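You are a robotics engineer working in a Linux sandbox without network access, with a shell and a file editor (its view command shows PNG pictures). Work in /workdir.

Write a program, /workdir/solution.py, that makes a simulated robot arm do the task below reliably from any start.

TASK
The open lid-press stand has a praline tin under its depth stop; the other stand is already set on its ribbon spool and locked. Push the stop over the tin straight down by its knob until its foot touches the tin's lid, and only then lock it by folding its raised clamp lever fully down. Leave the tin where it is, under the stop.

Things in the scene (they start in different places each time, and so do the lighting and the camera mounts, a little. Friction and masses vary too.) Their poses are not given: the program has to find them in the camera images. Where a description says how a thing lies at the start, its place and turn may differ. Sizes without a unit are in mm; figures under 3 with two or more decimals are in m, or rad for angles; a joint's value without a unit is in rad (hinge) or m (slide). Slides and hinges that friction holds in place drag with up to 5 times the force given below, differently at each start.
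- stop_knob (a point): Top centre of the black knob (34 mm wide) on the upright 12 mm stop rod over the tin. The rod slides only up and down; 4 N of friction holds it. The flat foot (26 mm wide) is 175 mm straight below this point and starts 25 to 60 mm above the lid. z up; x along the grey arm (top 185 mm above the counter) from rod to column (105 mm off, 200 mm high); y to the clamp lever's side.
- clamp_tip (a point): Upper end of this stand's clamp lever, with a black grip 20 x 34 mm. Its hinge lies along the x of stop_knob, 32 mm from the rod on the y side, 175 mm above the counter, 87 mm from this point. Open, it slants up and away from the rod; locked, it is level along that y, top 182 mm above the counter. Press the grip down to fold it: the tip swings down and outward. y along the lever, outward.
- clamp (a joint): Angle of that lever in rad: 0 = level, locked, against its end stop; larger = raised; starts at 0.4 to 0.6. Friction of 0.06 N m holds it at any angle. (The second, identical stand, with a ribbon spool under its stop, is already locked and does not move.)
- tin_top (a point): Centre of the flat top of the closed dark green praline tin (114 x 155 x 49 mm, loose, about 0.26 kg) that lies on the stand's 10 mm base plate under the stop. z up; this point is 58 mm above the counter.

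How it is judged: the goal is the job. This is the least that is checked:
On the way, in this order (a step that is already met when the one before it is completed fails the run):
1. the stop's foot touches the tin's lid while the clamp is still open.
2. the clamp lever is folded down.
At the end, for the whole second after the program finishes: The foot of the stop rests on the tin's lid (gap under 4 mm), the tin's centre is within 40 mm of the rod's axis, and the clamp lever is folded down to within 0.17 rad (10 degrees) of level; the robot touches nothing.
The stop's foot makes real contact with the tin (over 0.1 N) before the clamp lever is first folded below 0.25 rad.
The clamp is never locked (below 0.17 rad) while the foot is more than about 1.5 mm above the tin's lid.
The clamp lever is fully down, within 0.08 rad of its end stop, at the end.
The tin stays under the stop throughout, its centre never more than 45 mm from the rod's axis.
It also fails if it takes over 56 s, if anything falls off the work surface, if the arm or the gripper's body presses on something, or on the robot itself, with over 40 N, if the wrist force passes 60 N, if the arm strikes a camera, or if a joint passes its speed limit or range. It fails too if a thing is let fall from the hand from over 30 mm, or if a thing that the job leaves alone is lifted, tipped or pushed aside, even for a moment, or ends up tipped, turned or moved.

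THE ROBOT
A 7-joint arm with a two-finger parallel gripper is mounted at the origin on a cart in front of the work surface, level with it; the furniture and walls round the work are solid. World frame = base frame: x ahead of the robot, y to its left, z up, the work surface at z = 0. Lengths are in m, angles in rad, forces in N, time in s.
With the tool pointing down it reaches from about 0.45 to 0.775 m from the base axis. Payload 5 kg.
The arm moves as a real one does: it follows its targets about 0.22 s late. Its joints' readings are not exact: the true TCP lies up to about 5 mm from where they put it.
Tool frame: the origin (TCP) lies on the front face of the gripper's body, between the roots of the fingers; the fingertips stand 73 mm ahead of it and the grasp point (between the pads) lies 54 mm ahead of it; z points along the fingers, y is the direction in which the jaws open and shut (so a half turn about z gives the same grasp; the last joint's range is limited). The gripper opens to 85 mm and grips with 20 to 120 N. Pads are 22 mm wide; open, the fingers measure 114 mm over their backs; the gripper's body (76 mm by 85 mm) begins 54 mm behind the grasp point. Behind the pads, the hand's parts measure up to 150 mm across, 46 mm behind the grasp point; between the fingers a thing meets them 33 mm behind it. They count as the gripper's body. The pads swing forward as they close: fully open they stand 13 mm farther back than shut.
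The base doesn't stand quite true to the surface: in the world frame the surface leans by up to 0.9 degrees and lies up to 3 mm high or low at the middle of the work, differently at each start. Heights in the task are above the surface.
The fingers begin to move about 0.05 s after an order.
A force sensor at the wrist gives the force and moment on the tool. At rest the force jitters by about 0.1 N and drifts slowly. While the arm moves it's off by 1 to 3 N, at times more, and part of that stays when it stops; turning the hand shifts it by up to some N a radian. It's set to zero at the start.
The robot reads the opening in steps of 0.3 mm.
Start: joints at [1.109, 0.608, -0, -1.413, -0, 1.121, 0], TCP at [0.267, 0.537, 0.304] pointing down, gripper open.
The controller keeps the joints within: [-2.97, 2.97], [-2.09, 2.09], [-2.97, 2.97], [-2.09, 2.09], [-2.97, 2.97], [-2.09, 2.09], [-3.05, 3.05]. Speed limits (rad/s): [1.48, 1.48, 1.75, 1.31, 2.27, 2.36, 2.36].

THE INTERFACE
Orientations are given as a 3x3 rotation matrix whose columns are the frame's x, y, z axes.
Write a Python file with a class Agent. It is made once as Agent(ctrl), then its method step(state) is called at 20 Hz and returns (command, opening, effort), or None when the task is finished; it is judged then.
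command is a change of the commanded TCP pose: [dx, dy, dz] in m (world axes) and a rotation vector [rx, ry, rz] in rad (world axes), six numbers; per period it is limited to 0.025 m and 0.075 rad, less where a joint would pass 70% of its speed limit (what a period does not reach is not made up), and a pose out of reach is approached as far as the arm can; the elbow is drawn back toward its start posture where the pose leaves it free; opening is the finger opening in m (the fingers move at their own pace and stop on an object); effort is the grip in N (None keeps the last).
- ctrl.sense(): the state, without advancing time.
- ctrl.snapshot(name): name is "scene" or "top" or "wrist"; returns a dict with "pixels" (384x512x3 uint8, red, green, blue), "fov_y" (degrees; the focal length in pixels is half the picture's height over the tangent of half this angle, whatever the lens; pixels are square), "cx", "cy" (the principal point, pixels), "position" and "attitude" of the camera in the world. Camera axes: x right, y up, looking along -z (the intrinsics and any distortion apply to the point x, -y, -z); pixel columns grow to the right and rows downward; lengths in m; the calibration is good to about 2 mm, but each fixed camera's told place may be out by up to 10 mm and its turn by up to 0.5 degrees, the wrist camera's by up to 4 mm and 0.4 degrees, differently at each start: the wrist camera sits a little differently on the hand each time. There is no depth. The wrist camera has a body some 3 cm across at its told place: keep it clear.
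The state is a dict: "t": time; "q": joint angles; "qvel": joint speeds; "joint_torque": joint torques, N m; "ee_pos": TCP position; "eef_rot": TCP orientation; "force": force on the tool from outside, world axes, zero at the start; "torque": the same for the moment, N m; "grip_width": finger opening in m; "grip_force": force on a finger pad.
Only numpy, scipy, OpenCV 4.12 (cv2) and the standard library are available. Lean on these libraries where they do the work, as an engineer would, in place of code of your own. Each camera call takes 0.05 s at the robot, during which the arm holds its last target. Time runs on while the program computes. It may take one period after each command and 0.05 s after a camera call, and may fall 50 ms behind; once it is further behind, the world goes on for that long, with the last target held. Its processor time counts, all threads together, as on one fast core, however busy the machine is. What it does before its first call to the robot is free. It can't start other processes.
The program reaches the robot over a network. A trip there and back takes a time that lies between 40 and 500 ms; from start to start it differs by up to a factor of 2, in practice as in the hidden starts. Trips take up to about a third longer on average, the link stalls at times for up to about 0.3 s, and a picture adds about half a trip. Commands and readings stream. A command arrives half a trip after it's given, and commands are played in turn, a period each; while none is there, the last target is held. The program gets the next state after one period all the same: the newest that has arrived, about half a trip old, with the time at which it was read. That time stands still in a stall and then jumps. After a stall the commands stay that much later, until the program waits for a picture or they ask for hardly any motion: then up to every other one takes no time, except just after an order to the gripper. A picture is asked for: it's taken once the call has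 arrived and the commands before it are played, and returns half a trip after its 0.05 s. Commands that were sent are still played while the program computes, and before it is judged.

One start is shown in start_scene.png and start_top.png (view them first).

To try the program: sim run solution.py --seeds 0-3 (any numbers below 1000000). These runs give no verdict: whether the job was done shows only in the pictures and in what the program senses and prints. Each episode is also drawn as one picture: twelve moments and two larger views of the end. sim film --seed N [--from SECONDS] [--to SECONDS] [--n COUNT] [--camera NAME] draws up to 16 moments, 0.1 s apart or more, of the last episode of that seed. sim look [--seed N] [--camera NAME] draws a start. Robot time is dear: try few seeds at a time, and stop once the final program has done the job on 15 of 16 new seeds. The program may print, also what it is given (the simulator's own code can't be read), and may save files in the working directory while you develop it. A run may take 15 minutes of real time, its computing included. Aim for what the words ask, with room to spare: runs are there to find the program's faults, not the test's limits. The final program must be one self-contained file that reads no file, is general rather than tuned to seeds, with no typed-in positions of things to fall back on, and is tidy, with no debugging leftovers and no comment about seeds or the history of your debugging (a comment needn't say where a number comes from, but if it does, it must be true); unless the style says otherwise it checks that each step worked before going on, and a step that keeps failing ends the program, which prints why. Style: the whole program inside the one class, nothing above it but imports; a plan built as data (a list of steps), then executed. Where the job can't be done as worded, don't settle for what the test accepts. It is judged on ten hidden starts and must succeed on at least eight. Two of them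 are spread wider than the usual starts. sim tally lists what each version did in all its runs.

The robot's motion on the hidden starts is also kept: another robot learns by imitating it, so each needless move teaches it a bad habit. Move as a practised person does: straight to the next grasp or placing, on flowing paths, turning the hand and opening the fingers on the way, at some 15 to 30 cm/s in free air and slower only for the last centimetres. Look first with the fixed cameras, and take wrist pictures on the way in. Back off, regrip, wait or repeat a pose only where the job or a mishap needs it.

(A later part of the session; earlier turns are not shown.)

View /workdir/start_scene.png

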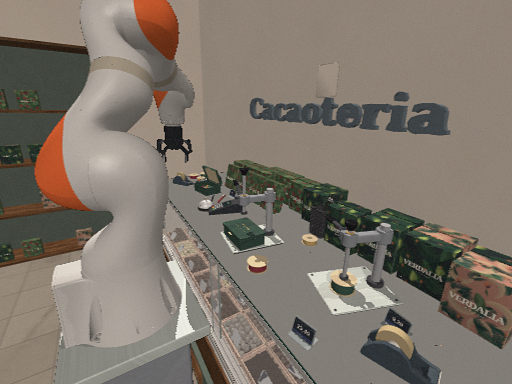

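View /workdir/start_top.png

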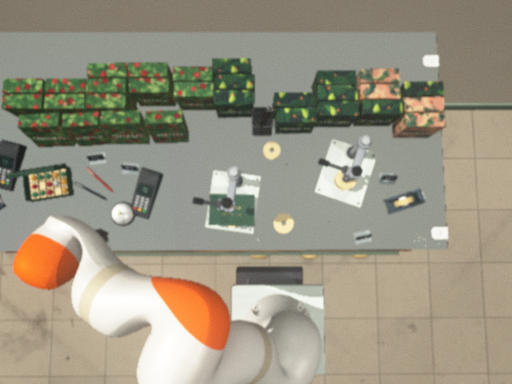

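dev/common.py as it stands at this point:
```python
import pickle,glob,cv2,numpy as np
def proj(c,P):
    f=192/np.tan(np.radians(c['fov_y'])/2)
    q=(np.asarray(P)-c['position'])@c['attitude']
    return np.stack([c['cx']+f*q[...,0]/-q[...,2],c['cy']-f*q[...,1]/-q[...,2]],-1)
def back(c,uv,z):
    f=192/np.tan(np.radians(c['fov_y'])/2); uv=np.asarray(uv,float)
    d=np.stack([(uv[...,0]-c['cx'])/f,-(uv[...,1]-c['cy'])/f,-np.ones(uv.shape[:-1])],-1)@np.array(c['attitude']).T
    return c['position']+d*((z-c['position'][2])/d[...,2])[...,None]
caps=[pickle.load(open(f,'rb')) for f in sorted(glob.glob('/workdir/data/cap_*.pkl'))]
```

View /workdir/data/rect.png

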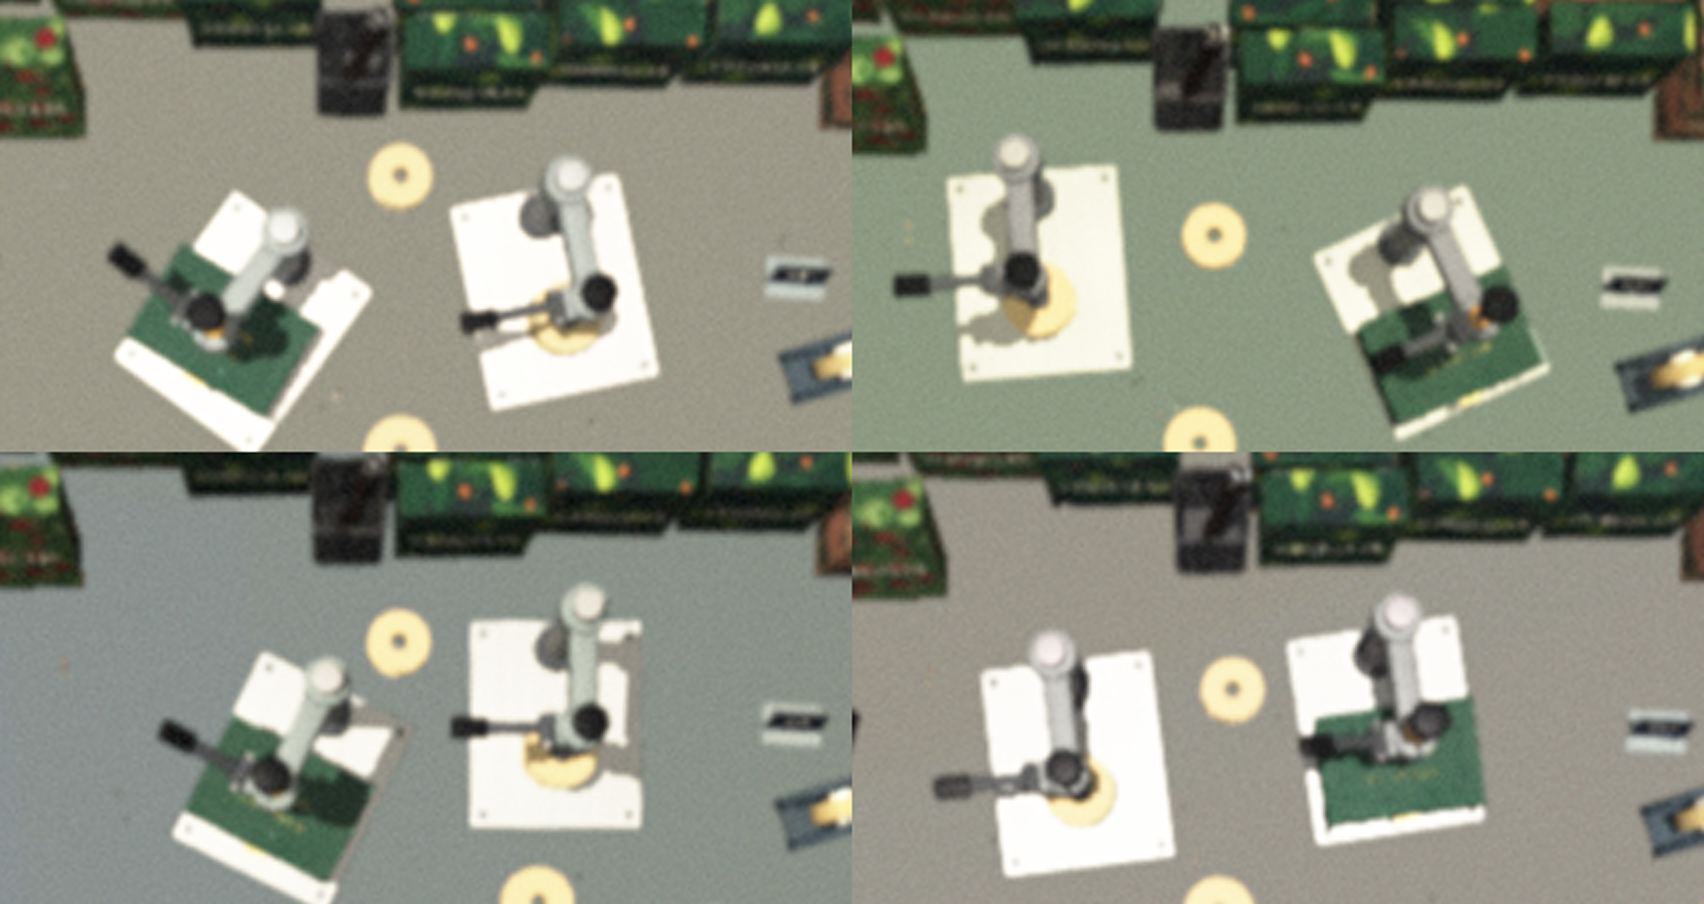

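```bash
cd /workdir; cat > dev/top.py <<'E'
from common import *
import time
def place(pose,P):
    pose=np.asarray(pose); c,s=np.cos(pose[...,2:3]),np.sin(pose[...,2:3])
    x=pose[...,0:1]+c*P[:,0]-s*P[:,1]; y=pose[...,1:2]+s*P[:,0]+c*P[:,1]
    return np.stack([x,y,np.broadcast_to(P[:,2],x.shape)],-1)
def grid(xs,ys,z): return np.array([(x,y,z) for x in xs for y in ys])*1e-3
def find(c):
    rgb=cv2.GaussianBlur(c['pixels'].astype(np.float32),(0,0),0.8)
    r,g,b=cv2.split(rgb)
    green=np.clip(((g-r)/(g+r+10)-0.09)/0.1,0,1)*(g>b)
    lum=rgb.mean(2)/255
    lid=np.vstack([grid((-42,-25),(-60,-30,0,30,60),58),grid((0,42),(-60,-40),58),grid((42,),(40,60),58)])
    plate=np.vstack([grid((-67,),(-70,-35,0,35,70),10),grid((90,126),(-76,-55,55,76),10)])
    around=np.vstack([grid((-84,),(-70,-35,0,35,70),0),grid((144,),(-76,-55,55,76),0),grid((-60,80,120),(-97,97),0)])
    arm=np.vstack([grid((40,60,80),(0,),185),grid((99,111),(-6,6),200)])
    black=np.array([(0,0,275),(0,85,210),(0,98,217)])*1e-3
    terms=[(green,lid,1),(green,plate,-.5),(green,around,-.5),(lum,plate,1),(lum,around,-1),(lum,arm,.7),(lum,black,-.7)]
    def score(p):
        s=0
        for im,P,w in terms:
            uv=proj(c,place(p,P)).astype(np.float32)
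            s=s+w*cv2.remap(im,uv[...,0],uv[...,1],cv2.INTER_LINEAR).mean(1)
        return s
    def around_(p,d,n,a,m):
        o=np.stack(np.meshgrid(np.linspace(-d,d,n),np.linspace(-d,d,n),np.linspace(-a,a,m)),-1).reshape(-1,3)
        q=p+o; s=score(q); return q[s.argmax()],s.max()
    k=cv2.blur(green,(31,31)); w=cv2.blur(lum,(61,61))
    m=k*w
    res=[]
    for _ in range(4):
        v,u=np.unravel_index(m.argmax(),m.shape); cv2.circle(m,(int(u),int(v)),30,0,-1)
        p=np.r_[back(c,(u,v),.058)[:2],0]
        p,s=around_(p,.048,9,np.pi,37)
        p,s=around_(p,.012,7,.18,9)
        p,s=around_(p,.004,5,.04,5)
        res.append((s,p))
    return res
if __name__=='__main__':
  ims=[]
  for i,d in enumerate(caps):
    t=time.time();res=find(d['top']);t=time.time()-t
    s,p=max(res,key=lambda a:a[0])
    print(i,np.round([a[0] for a in res],2),p.round(3),round(t,3))
    im=cv2.resize(d['top']['pixels'][...,::-1],None,fx=2,fy=2,interpolation=cv2.INTER_CUBIC)
    for P in (np.array([(-74,-85,10),(-74,85,10),(134,85,10),(134,-85,10)]),np.array([(105,0,200),(0,0,185),(0,32,175),(0,108,217),(0,32,175),(0,0,185),(0,0,275),(0,0,185)])):
        cv2.polylines(im,[np.int32(proj(d['top'],place(p,P*1e-3))*2+1)],True,(0,0,255))
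    ims.append(im[220:520,320:840])
  cv2.imwrite('data/tops.png',np.vstack([np.hstack(ims[i:i+4]) for i in range(0,16,4)]))
E
python3 dev/top.py
```

View /workdir/data/tops.png

```text
0 [0.72 0.87 0.84 0.87] [ 0.817  0.883 -0.22 ] 0.049
1 [0.79 0.84 0.83 0.76] [ 0.808 -0.196  0.499] 0.042
2 [0.79 1.   0.82 0.66] [0.828 0.862 0.   ] 0.042
3 [0.73 0.85 1.45 0.81] [ 0.488 -0.142  0.15 ] 0.042
4 [0.77 0.95 0.83 1.56] [ 0.434 -0.133 -0.175] 0.042
5 [1.85 0.73 0.83 0.84] [0.432 0.221 0.045] 0.041
6 [0.91 0.68 0.79 1.28] [ 0.544  0.204 -0.399] 0.042
7 [0.75 1.75 0.85 0.87] [ 0.462 -0.083  0.15 ] 0.042
8 [0.76 1.   0.82 0.67] [ 0.818  0.874 -0.195] 0.041
9 [0.72 0.92 0.84 1.61] [ 0.458 -0.107  0.025] 0.04
10 [0.81 0.69 0.81 0.81] [ 0.813 -0.203  0.504] 0.041
11 [0.72 0.91 0.84 1.53] [ 0.367  0.209 -0.15 ] 0.041
12 [0.72 1.71 0.92 0.83] [ 0.492 -0.226 -0.304] 0.041
13 [0.81 0.67 0.84 0.76] [0.827 0.864 0.02 ] 0.04
14 [0.81 0.67 0.82 0.88] [0.808 0.868 0.05 ] 0.039
15 [0.74 0.86 0.85 1.41] [ 0.52   0.159 -0.105] 0.042
```

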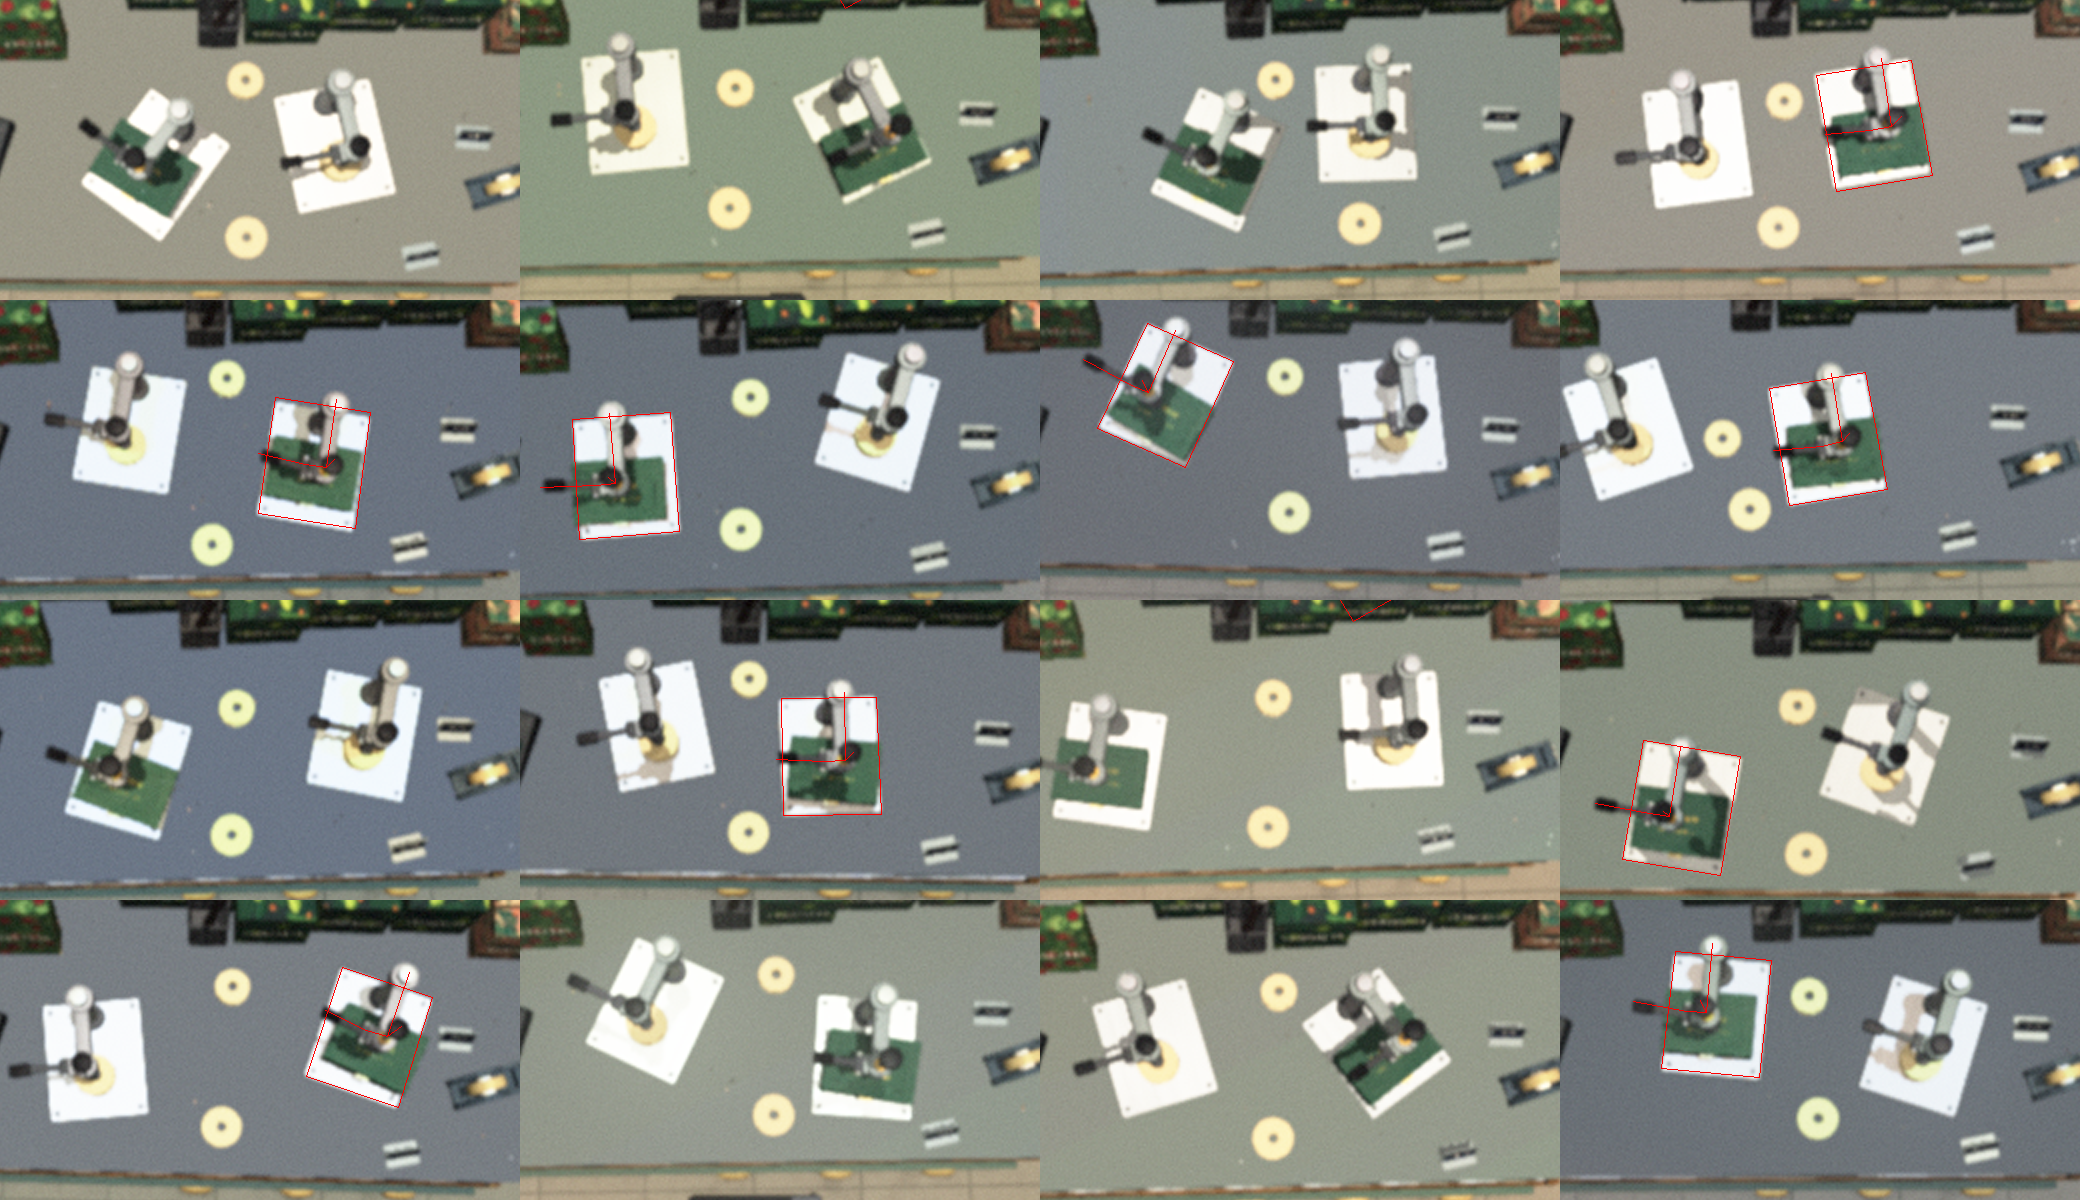

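```bash
cd /workdir; python3 - <<'E'
s=open('dev/top.py').read()
s=s.replace("""    k=cv2.blur(green,(31,31)); w=cv2.blur(lum,(61,61))
    m=k*w
""","""    pale=rgb.min(2); white=np.clip((pale/np.median(pale)-1.3)/0.3,0,1)
    m=cv2.blur(green,(35,35))*np.sqrt(cv2.blur(white,(61,61)).clip(0))
""").replace("print(i,","print(i,round(float(np.median(d['top']['pixels'].min(2)))),")
open('dev/top.py','w').write(s)
E
python3 dev/top.py
```

```text
0 132 [1.49 0.71 0.91 0.74] [ 0.455  0.173 -0.633] 0.065
1 127 [1.24 0.62 1.13 0.66] [ 0.453 -0.194  0.354] 0.051
2 130 [1.53 0.78 0.79 0.62] [ 0.446  0.12  -0.459] 0.052
3 133 [1.45 0.74 0.88 0.79] [ 0.487 -0.142  0.155] 0.053
4 106 [1.56 0.72 0.61 0.63] [ 0.433 -0.133 -0.195] 0.051
5 105 [1.85 0.83 0.81 0.63] [0.431 0.221 0.025] 0.052
6 109 [1.28 0.65 0.62 0.62] [ 0.546  0.203 -0.374] 0.052
7 117 [1.76 0.85 0.91 0.63] [ 0.462 -0.083  0.15 ] 0.051
8 107 [1.61 0.64 0.61 0.8 ] [ 0.435  0.186 -0.329] 0.05
9 113 [1.61 0.84 0.8  0.64] [ 0.458 -0.106  0.02 ] 0.054
10 131 [0.93 0.53 0.74 0.66] [ 0.433  0.28  -0.175] 0.051
11 126 [1.53 0.59 1.01 0.8 ] [ 0.368  0.209 -0.15 ] 0.051
12 120 [1.71 0.63 0.74 0.89] [ 0.491 -0.227 -0.304] 0.05
13 132 [1.23 0.58 0.6  0.68] [ 0.43  -0.172 -0.065] 0.05
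14 132 [1.3  0.73 1.2  0.54] [ 0.49  -0.177  0.628] 0.051
15 107 [1.41 0.8  0.62 0.78] [ 0.519  0.159 -0.105] 0.051
```

```bash
cd /workdir; python3 - <<'E'
c=open('dev/common.py').read().split('caps=')[0]
t=open('dev/top.py').read().split("if __name__")[0].replace('from common import *','')
open('dev/lib.txt','w').write(c+t)
E
cat > dev/probe_body.txt <<'E'
from scipy.spatial.transform import Rotation as Rot
class Agent:
    def __init__(s, ctrl): s.c=ctrl; s.g=s.run(); s.log=[]; s.pics=[]
    def step(s, st):
        s.st=st
        r=next(s.g,None)
        s.log.append((st,s.p.copy(),s.yaw))
        if r is None: pickle.dump((s.pose,s.pics,s.log),open('/workdir/data/probe_%d.pkl'%time.time_ns(),'wb'))
        return r
    def to(s,p,yaw):
        d=np.r_[p-s.p,0,0,yaw-s.yaw]; s.p=np.array(p); s.yaw=yaw
        return d,0.0,60
    def move(s,p,yaw,v=.25):
        p0,y0=s.p.copy(),s.yaw; n=int(max(np.linalg.norm(p-p0)/v*1.5,abs(yaw-y0)*1.5,.3)*20)+1
        for i in range(1,n+1):
            u=i/n;u=u*u*(3-2*u); yield s.to(p0+(p-p0)*u,y0+(yaw-y0)*u)
    def wait(s,n):
        for _ in range(n): yield s.to(s.p,s.yaw)
    def run(s):
        s.p=s.st['ee_pos'].copy(); R=s.st['eef_rot']; s.yaw=np.arctan2(R[1,0],R[0,0])
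        _,s.pose=find(s.c.snapshot('top'))[0]
        at=lambda x,y,z: place(s.pose,np.array([[x,y,z+.073]]))[0]
        yield from s.move(s.p+[.05,-.05,.1],s.yaw-.2)
        for q in [(0,.08,.36),(-.03,.03,.36),(0,0,.33)]:
            yield from s.move(at(*q),s.pose[2])
            s.pics.append(s.c.snapshot('wrist'))
            yield from s.wait(14)
            s.pics.append(s.c.snapshot('wrist'))
E
cat dev/lib.txt dev/probe_body.txt > dev/probe.py; sim run dev/probe.py --seeds 0-1; cat > dev/v3.py <<'E'
from common import *
ims=[]
for f in sorted(glob.glob('data/probe_*')):
    pose,pics,log=pickle.load(open(f,'rb'))
    ims.append(np.hstack([pics[i]['pixels'][...,::-1] for i in (0,1,3,5)]))
    for p in pics: print(np.round(p['position'],4))
    print(log[-1])
cv2.imwrite('data/w.png',np.vstack(ims))
E
python3 dev/v3.py
```

View /workdir/data/w.png

```text
seed 0: ran (9.64 s)
  peaks (forces smoothed over 0.04 s; joint_speed as a share of its limit): {'wrist_N': 1.81, 'joint_speed': 0.42}
seed 1: ran (11.22 s)
  peaks (forces smoothed over 0.04 s; joint_speed as a share of its limit): {'wrist_N': 1.85, 'joint_speed': 0.27}
seed 0 drawn, picture: /workdir/pics/film_18_0.png
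seed 1 drawn, picture: /workdir/pics/film_18_1.png
2 run
[0.5421 0.1958 0.5028]
[0.5451 0.1866 0.5036]
[0.5208 0.1763 0.5038]
[0.4913 0.164  0.5036]
[0.4946 0.145  0.4898]
[0.4978 0.1221 0.4736]
({'t': 7.9083, 'q': array([ 0.48270489,  0.26810747, -0.14545208, -1.65037617,  0.04083757,
        1.22597112,  0.9617222 ]), 'qvel': array([-0.04097658, -0.0017586 ,  0.04964324,  0.00057222, -0.01309705,
        0.00047299,  0.01199006]), 'joint_torque': array([-2.95933721e-01, -4.04346992e+01, -1.44249591e+00,  2.49826012e+01,
       -6.87825521e-01,  2.19688940e-02, -9.81118358e-03]), 'ee_pos': array([0.4548952 , 0.17314538, 0.40302068]), 'eef_rot': array([[ 8.06168043e-01, -5.91686639e-01,  8.74363980e-05],
       [-5.91686644e-01, -8.06168042e-01,  6.02927636e-05],
       [ 3.48140071e-05, -1.00341048e-04, -9.99999994e-01]]), 'force': array([ 0.44964995, -0.45270111, -0.03861715]), 'torque': array([-0.02316346, -0.02068493, -0.00782795]), 'grip_force': 0.0, 'grip_width': 0.0}, array([0.45486587, 0.1731366 , 0.403     ]), np.float64(-0.633131700797732))
[ 0.4905 -0.1031  0.5033]
[ 0.4917 -0.1109  0.5036]
[ 0.4872 -0.137   0.5036]
[ 0.4809 -0.1682  0.5036]
[ 0.5016 -0.1776  0.4879]
[ 0.5195 -0.186   0.4736]
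({'t': 9.3917, 'q': array([-0.25368637,  0.28361652, -0.18564045, -1.63227961,  0.05481798,
        1.230812  , -0.80444834]), 'qvel': array([-0.04486337, -0.00279504,  0.05502072,  0.00076408, -0.01689394,
       -0.00101585,  0.01330439]), 'joint_torque': array([ 6.23552551e-02, -4.04679057e+01, -1.34668242e+00,  2.51696363e+01,
       -6.77481033e-01, -2.60145472e-02,  4.32380356e-03]), 'ee_pos': array([ 0.45326259, -0.19364402,  0.40302419]), 'eef_rot': array([[ 9.37965592e-01,  3.46728348e-01, -1.67330318e-05],
       [ 3.46728348e-01, -9.37965592e-01,  1.26709771e-05],
       [-1.13016211e-05, -1.76867570e-05, -1.00000000e+00]]), 'force': array([-0.31257216,  0.10470707,  0.0993596 ]), 'torque': array([-0.00392677,  0.00788079,  0.0022327 ]), 'grip_force': 0.0, 'grip_width': 0.0}, array([ 0.45325302, -0.19367525,  0.403     ]), np.float64(0.35406585039886596))
```

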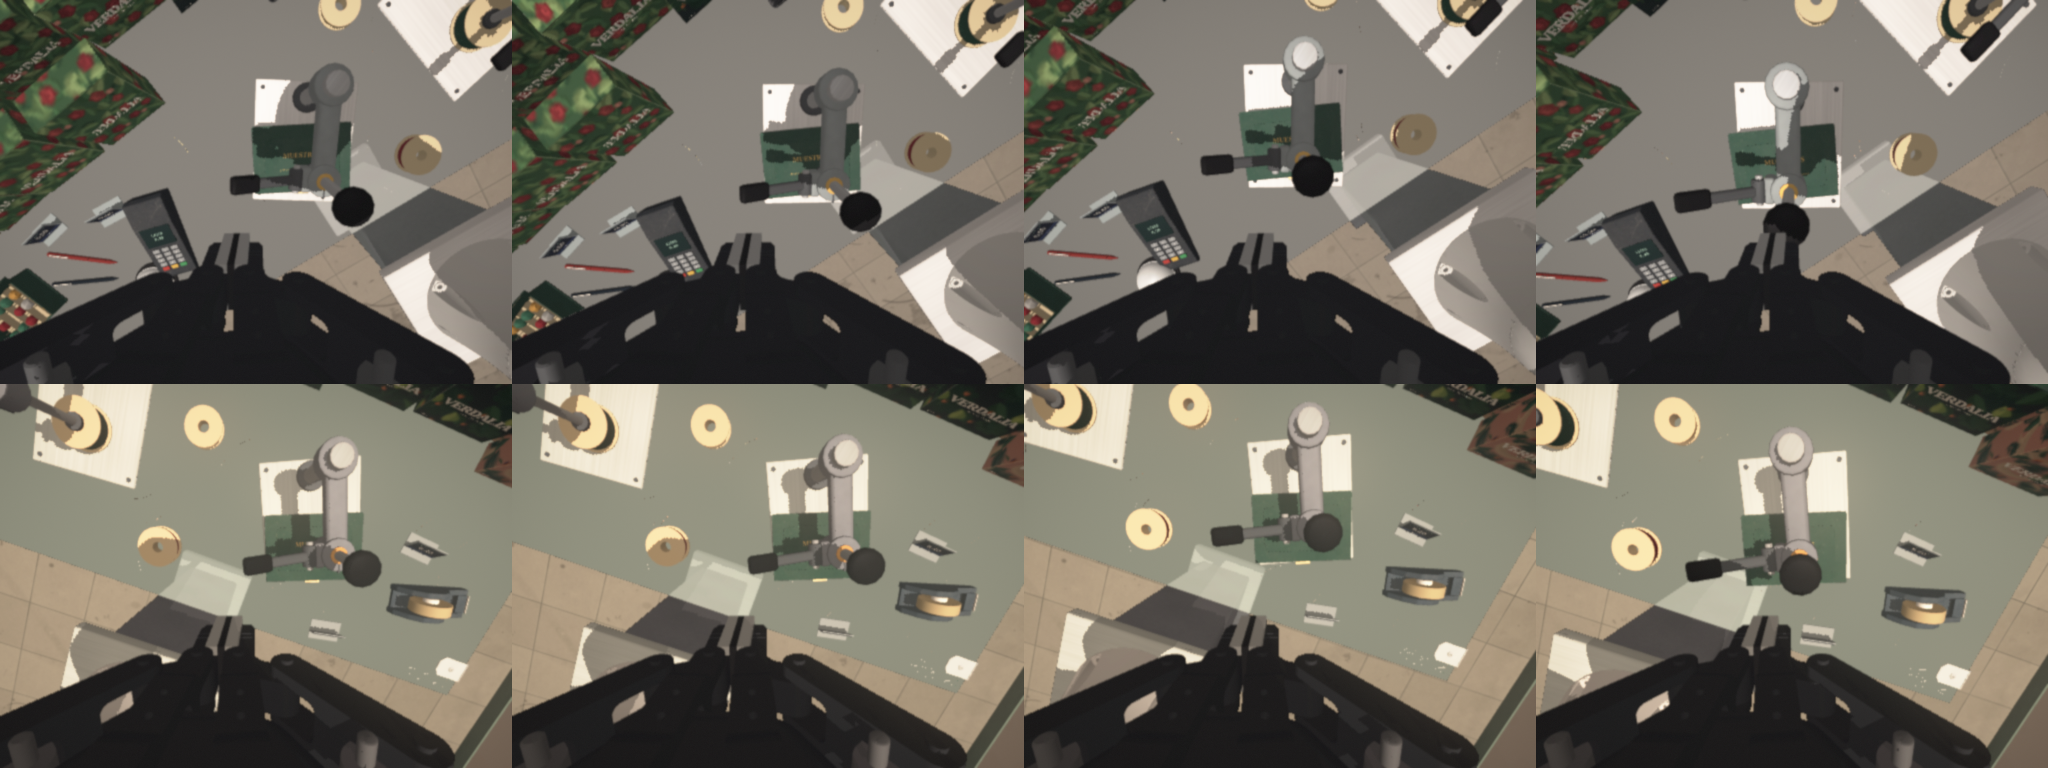

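```bash
cd /workdir; cat > dev/v4.py <<'E'
from common import *
ims=[]
for f in sorted(glob.glob('data/probe_*')):
    pose,pics,log=pickle.load(open(f,'rb'))
    ims.append(np.hstack([cv2.resize(pics[i]['pixels'][30:260,130:400,::-1],None,fx=3.5,fy=3.5,interpolation=cv2.INTER_CUBIC) for i in (1,5)]))
cv2.imwrite('data/w.png',(255*(np.vstack(ims)/255)**.7).astype(np.uint8))
E
python3 dev/v4.py
```

View /workdir/data/w.png

View /workdir/pics/film_18_0.png

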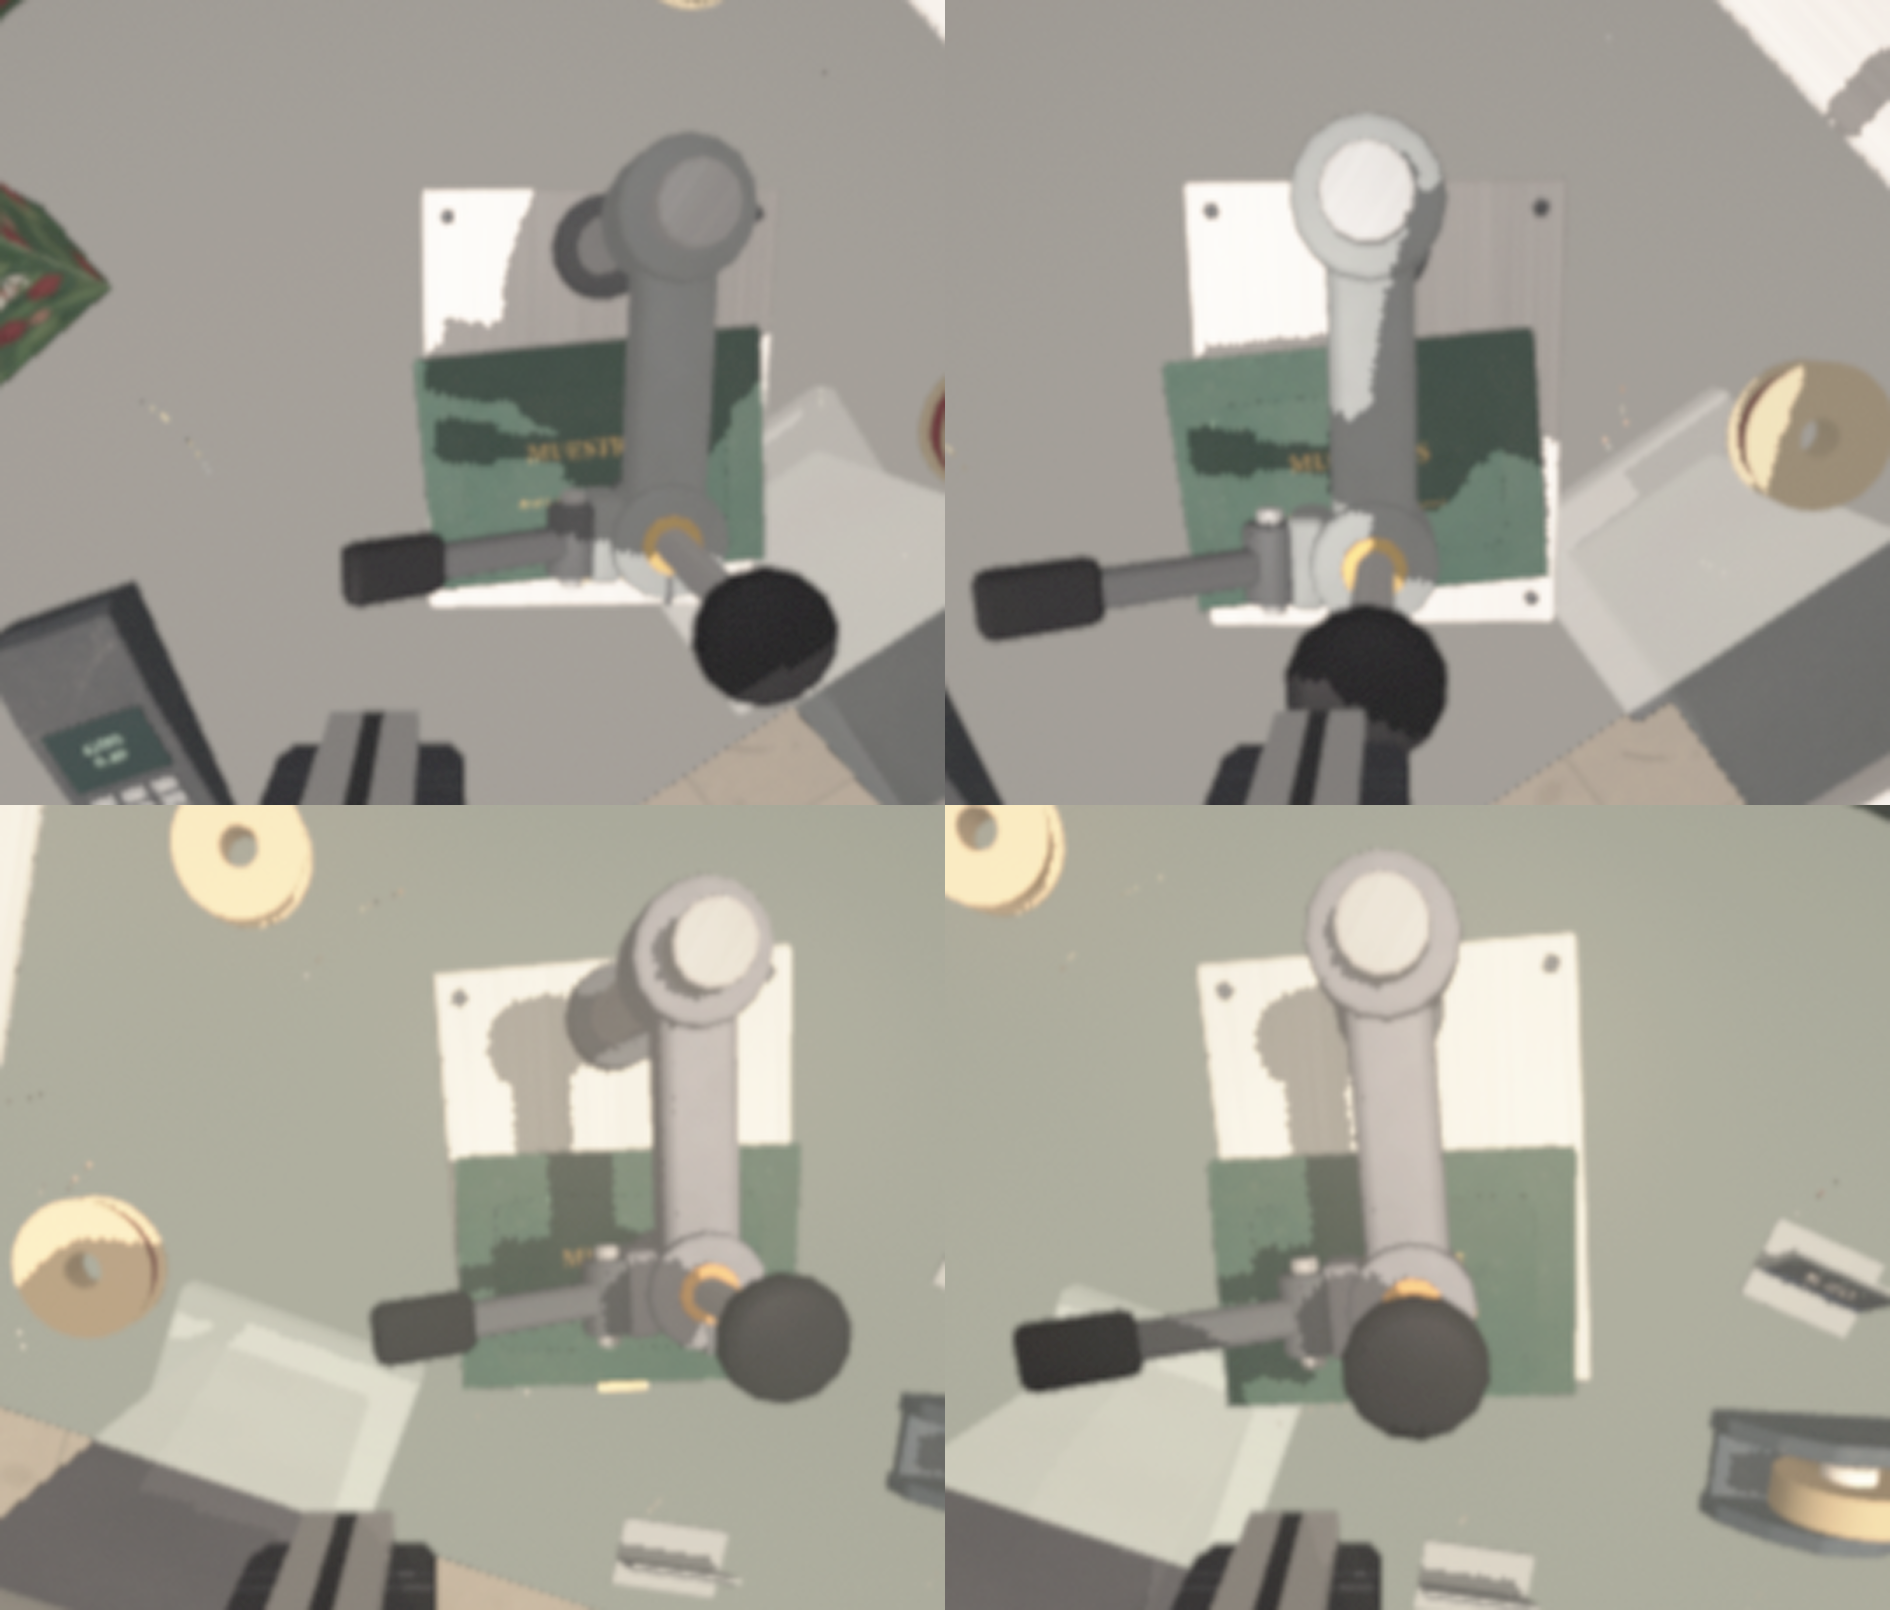

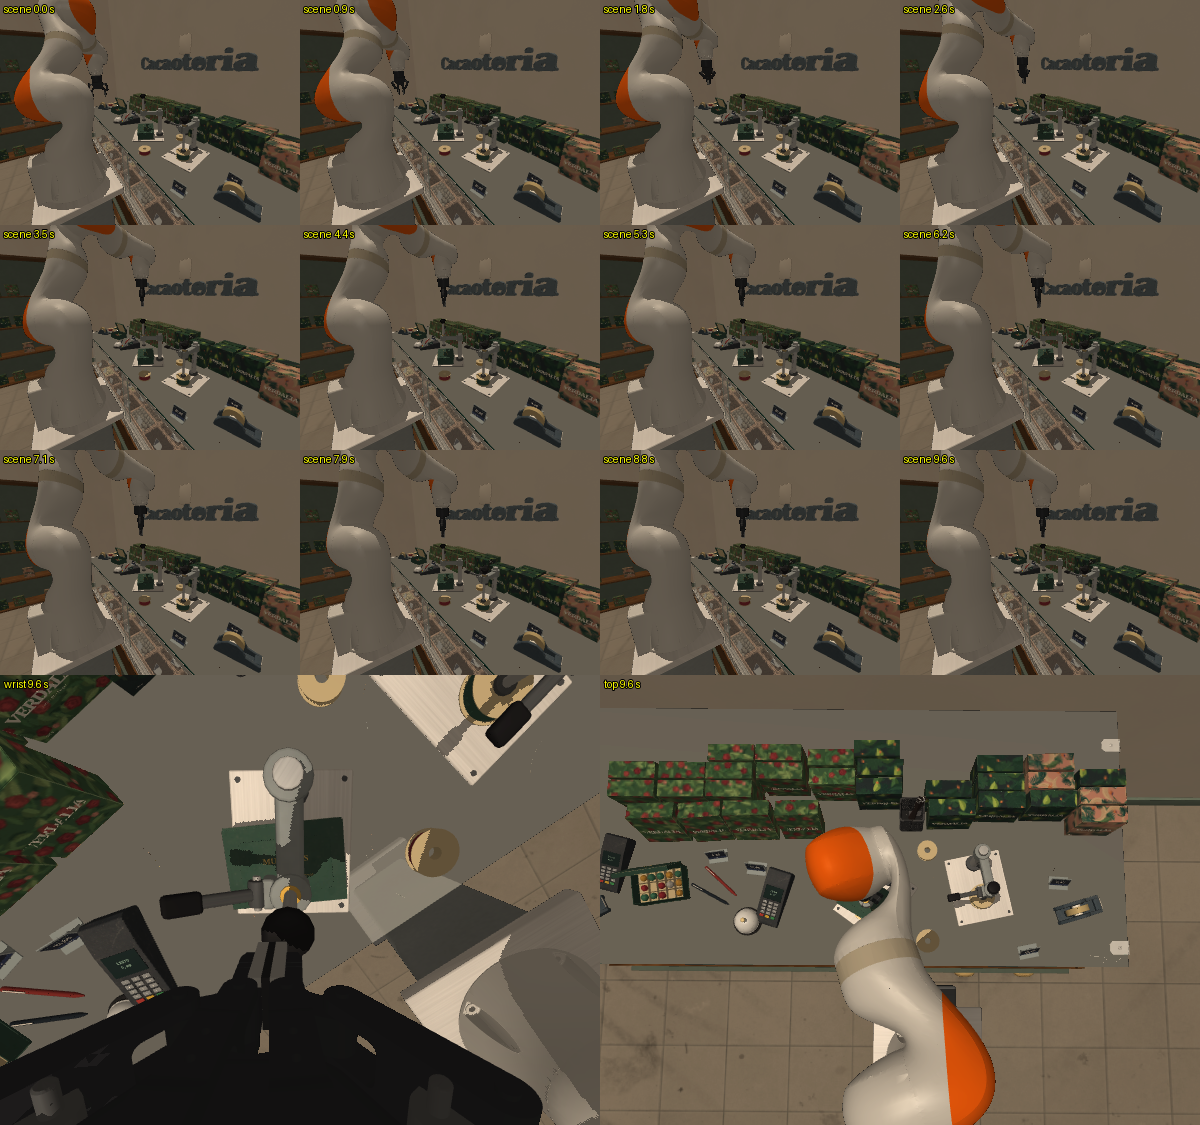

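```bash
cd /workdir; cat > dev/fit.py <<'E'
from common import *
import time
from scipy.optimize import least_squares
D=dict(collar=22,cap=13,hub=18,arm=12,armz=180,p0=-74,p1=134,pw=85,knob=17,kz=3,gw=10,g0=53,g1=87,gz=4,sw=6)
def model(v,D=D):
    x,y,z,yaw,h,a=v
    P=[];T=[];G=[]
    def ring(g,cx,r,z,n,a0=0,a1=2*np.pi):
        t=a0+(np.arange(n)+.5)/n*(a1-a0)
        P.append(np.c_[cx+r*np.cos(t),r*np.sin(t),np.full(n,z)]);T.append(np.c_[-np.sin(t),np.cos(t),0*t]);G.extend([g]*n)
    def line(g,A,B,n):
        A,B=np.array(A,float),np.array(B,float);t=(np.arange(n)[:,None]+.5)/n
        P.append(A+t*(B-A));T.append(np.tile((B-A)/np.linalg.norm(B-A),(n,1)));G.extend([g]*n)
    ring(0,105,D['collar'],185,24);ring(0,105,D['cap'],200,16);ring(0,0,D['hub'],185,8,-1.3,1.3)
    for s in (-1,1):
        line(0,(22,s*D['arm'],D['armz']),(80,s*D['arm'],D['armz']),10)
        line(1,(65,s*D['pw'],10),(130,s*D['pw'],10),8)
        line(1,(D['p1'],s*40,10),(D['p1'],s*82,10),6)
    line(1,(D['p0'],-80,10),(D['p0'],80,10),10)
    ring(2,0,D['knob'],h*1e3-D['kz'],32)
    L=lambda x,l,u:(x,32+l*np.cos(a)-u*np.sin(a),175+l*np.sin(a)+u*np.cos(a))
    for s in (-1,1):
        line(3,L(s*D['gw'],D['g0']+3,D['gz']),L(s*D['gw'],D['g1']-3,D['gz']),8)
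        line(3,L(s*D['sw'],12,2),L(s*D['sw'],48,2),6)
    line(3,L(-7,D['g0'],D['gz']),L(7,D['g0'],D['gz']),5);line(3,L(-7,D['g1'],0),L(7,D['g1'],0),5)
    c,s=np.cos(yaw),np.sin(yaw);R=np.array([[c,-s,0],[s,c,0],[0,0,1]])
    return np.vstack(P)*1e-3@R.T+(x,y,z),np.vstack(T)@R.T,np.array(G)
def normals(c,P,T):
    uv=proj(c,P);t=proj(c,P+T*1e-3)-uv;t/=np.linalg.norm(t,axis=-1,keepdims=True)
    return uv,np.stack([-t[...,1],t[...,0]],-1)
def grads(c,s):
    im=cv2.GaussianBlur(np.log(c['pixels'].astype(np.float32)+20),(0,0),s)
    return cv2.Sobel(im,-1,1,0)/8,cv2.Sobel(im,-1,0,1)/8
def resp(g,uv,n):
    uv=uv.astype(np.float32);n=n.astype(np.float32)
    gx,gy=[cv2.remap(i,uv,None,cv2.INTER_LINEAR) for i in g]
    al=np.linalg.norm(gx*n[...,:1]+gy*n[...,1:],axis=-1);ac=np.linalg.norm(gx*n[...,1:]-gy*n[...,:1],axis=-1)
    e=np.clip(al-ac,0,None);return e/(e+.05)
def match(c,g,v,D,rng):
    P,T,G=model(v,D);uv,n=normals(c,P,T);o=np.arange(-rng,rng+.01,.25)
    r=resp(g,uv[:,None]+n[:,None]*o[:,None],n[:,None]);k=(r*(1-.15*(o/rng)**2)).argmax(1)
    ok=(r.max(1)>.25)&(k>0)&(k<len(o)-1)
    return uv+n*o[k][:,None],n,ok
def fit(c,pose):
    g=grads(c,1.5);v=np.r_[pose[:2],0,pose[2],.275,.5]
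    o=np.stack(np.meshgrid(*[np.arange(-.036,.037,.003)]*2,[0]),-1).reshape(-1,1,3)
    best=[]
    for dy in np.arange(-.16,.17,.04):
        w=v.copy();w[3]+=dy;P,T,G=model(w);_,n=normals(c,P,T);k=G<2
        s=resp(g,proj(c,P[k]+o),n[k]).mean(1);w[:3]+=o[s.argmax(),0];best.append((s.max(),w))
    s0,v=max(best,key=lambda b:b[0])
    for i,gr,vals in((4,2,np.arange(.225,.305,.003)),(5,3,np.arange(-.1,.8,.04))):
        ms=[model(np.r_[v[:i],a,v[i+1:]]) for a in vals];k=ms[0][2]==gr
        uv,n=normals(c,np.array([m[0][k] for m in ms]),np.array([m[1][k] for m in ms]))
        v[i]=vals[resp(g,uv,n).mean(1).argmax()]
    g=grads(c,.7)
    for rng in (4,3,2):
        t,n,ok=match(c,g,v,D,rng)
        v=least_squares(lambda v:((proj(c,model(v)[0])-t)*n).sum(1)[ok],v,loss='cauchy',f_scale=.6,x_scale=[1e-3]*3+[.01,.003,.03],max_nfev=6).x
    return v,s0,g
def draw(c,v,D=D):
    im=cv2.resize(c['pixels'][...,::-1],None,fx=3,fy=3,interpolation=cv2.INTER_CUBIC)
    for p in proj(c,model(v,D)[0]): cv2.circle(im,tuple(np.int32(p*3+1.5)),1,(0,0,255),-1)
    return im[30:780,450:1170]
if __name__=='__main__':
    ims=[];S=[]
    for f in sorted(glob.glob('data/probe_*')):
        pose,pics,log=pickle.load(open(f,'rb'))
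        for i,c in enumerate(pics):
            t=time.time();v,s,g=fit(c,pose);print(v.round(4),round(s,2),round(time.time()-t,2));S.append((c,g,v))
    keys=[k for k in D if k not in('kz','armz','gz')];Dk=dict(D);V=np.array([s[2] for s in S])
    for it in range(5):
        M=[match(c,g,v,Dk,3) for (c,g,_),v in zip(S,V)]
        def res(x):
            d=dict(D);d.update(zip(keys,x));U=x[len(keys):].reshape(2,6)
            return np.concatenate([((proj(S[i][0],model(U[i//6],d)[0])-M[i][0])*M[i][1]).sum(1)[M[i][2]] for i in range(1,12,2)])
        r=least_squares(res,np.r_[[Dk[k] for k in keys],V[1],V[7]],loss='cauchy',f_scale=.6,x_scale='jac')
        Dk.update(zip(keys,r.x));V=np.repeat(r.x[len(keys):].reshape(2,6),6,0)
    print({k:round(float(x),1) for k,x in Dk.items()},V[[0,6]].round(4),np.median(abs(r.fun)))
    cv2.imwrite('data/w.png',np.vstack([np.hstack([draw(S[i+j][0],V[i+j],Dk) for j in(1,3,5)]) for i in(0,6)]))
E
python3 dev/fit.py
```

View /workdir/data/w.png

```text
[ 0.4433  0.1717 -0.0031 -0.612   0.2902  0.5198] 0.44 0.13
[ 0.4432  0.1718 -0.0027 -0.6076  0.2895  0.4955] 0.44 0.11
[ 0.443   0.1717 -0.0031 -0.604   0.2887  0.4616] 0.44 0.12
[ 0.4429  0.172  -0.0032 -0.6038  0.287   0.3846] 0.46 0.12
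[ 0.4425  0.1722 -0.0011 -0.6051  0.2857  0.386 ] 0.45 0.12
[ 4.424e-01  1.727e-01  2.000e-04 -6.113e-01  2.846e-01  4.336e-01] 0.48 0.12
[ 0.4693 -0.209  -0.008   0.4426  0.2662  0.4132] 0.52 0.12
[ 0.4693 -0.2093 -0.0082  0.4448  0.265   0.385 ] 0.52 0.13
[ 0.4692 -0.209  -0.0074  0.4438  0.2636  0.3509] 0.53 0.12
[ 0.4692 -0.2086 -0.0083  0.4428  0.2636  0.3145] 0.51 0.11
[ 0.4684 -0.2082 -0.0064  0.4405  0.2608  0.3128] 0.55 0.12
[ 0.4677 -0.2079 -0.0052  0.4343  0.2597  0.3657] 0.5 0.12
{'collar': 20.8, 'cap': 12.1, 'hub': 18.2, 'arm': 12.1, 'armz': 180.0, 'p0': -74.3, 'p1': 129.2, 'pw': 84.7, 'knob': 16.7, 'kz': 3.0, 'gw': 9.7, 'g0': 55.4, 'g1': 88.3, 'gz': 4.0, 'sw': 5.8} [[ 0.4437  0.172  -0.0009 -0.616   0.2889  0.5542]
 [ 0.4693 -0.2077 -0.0057  0.435   0.2657  0.4899]] 0.2573290314707803
```

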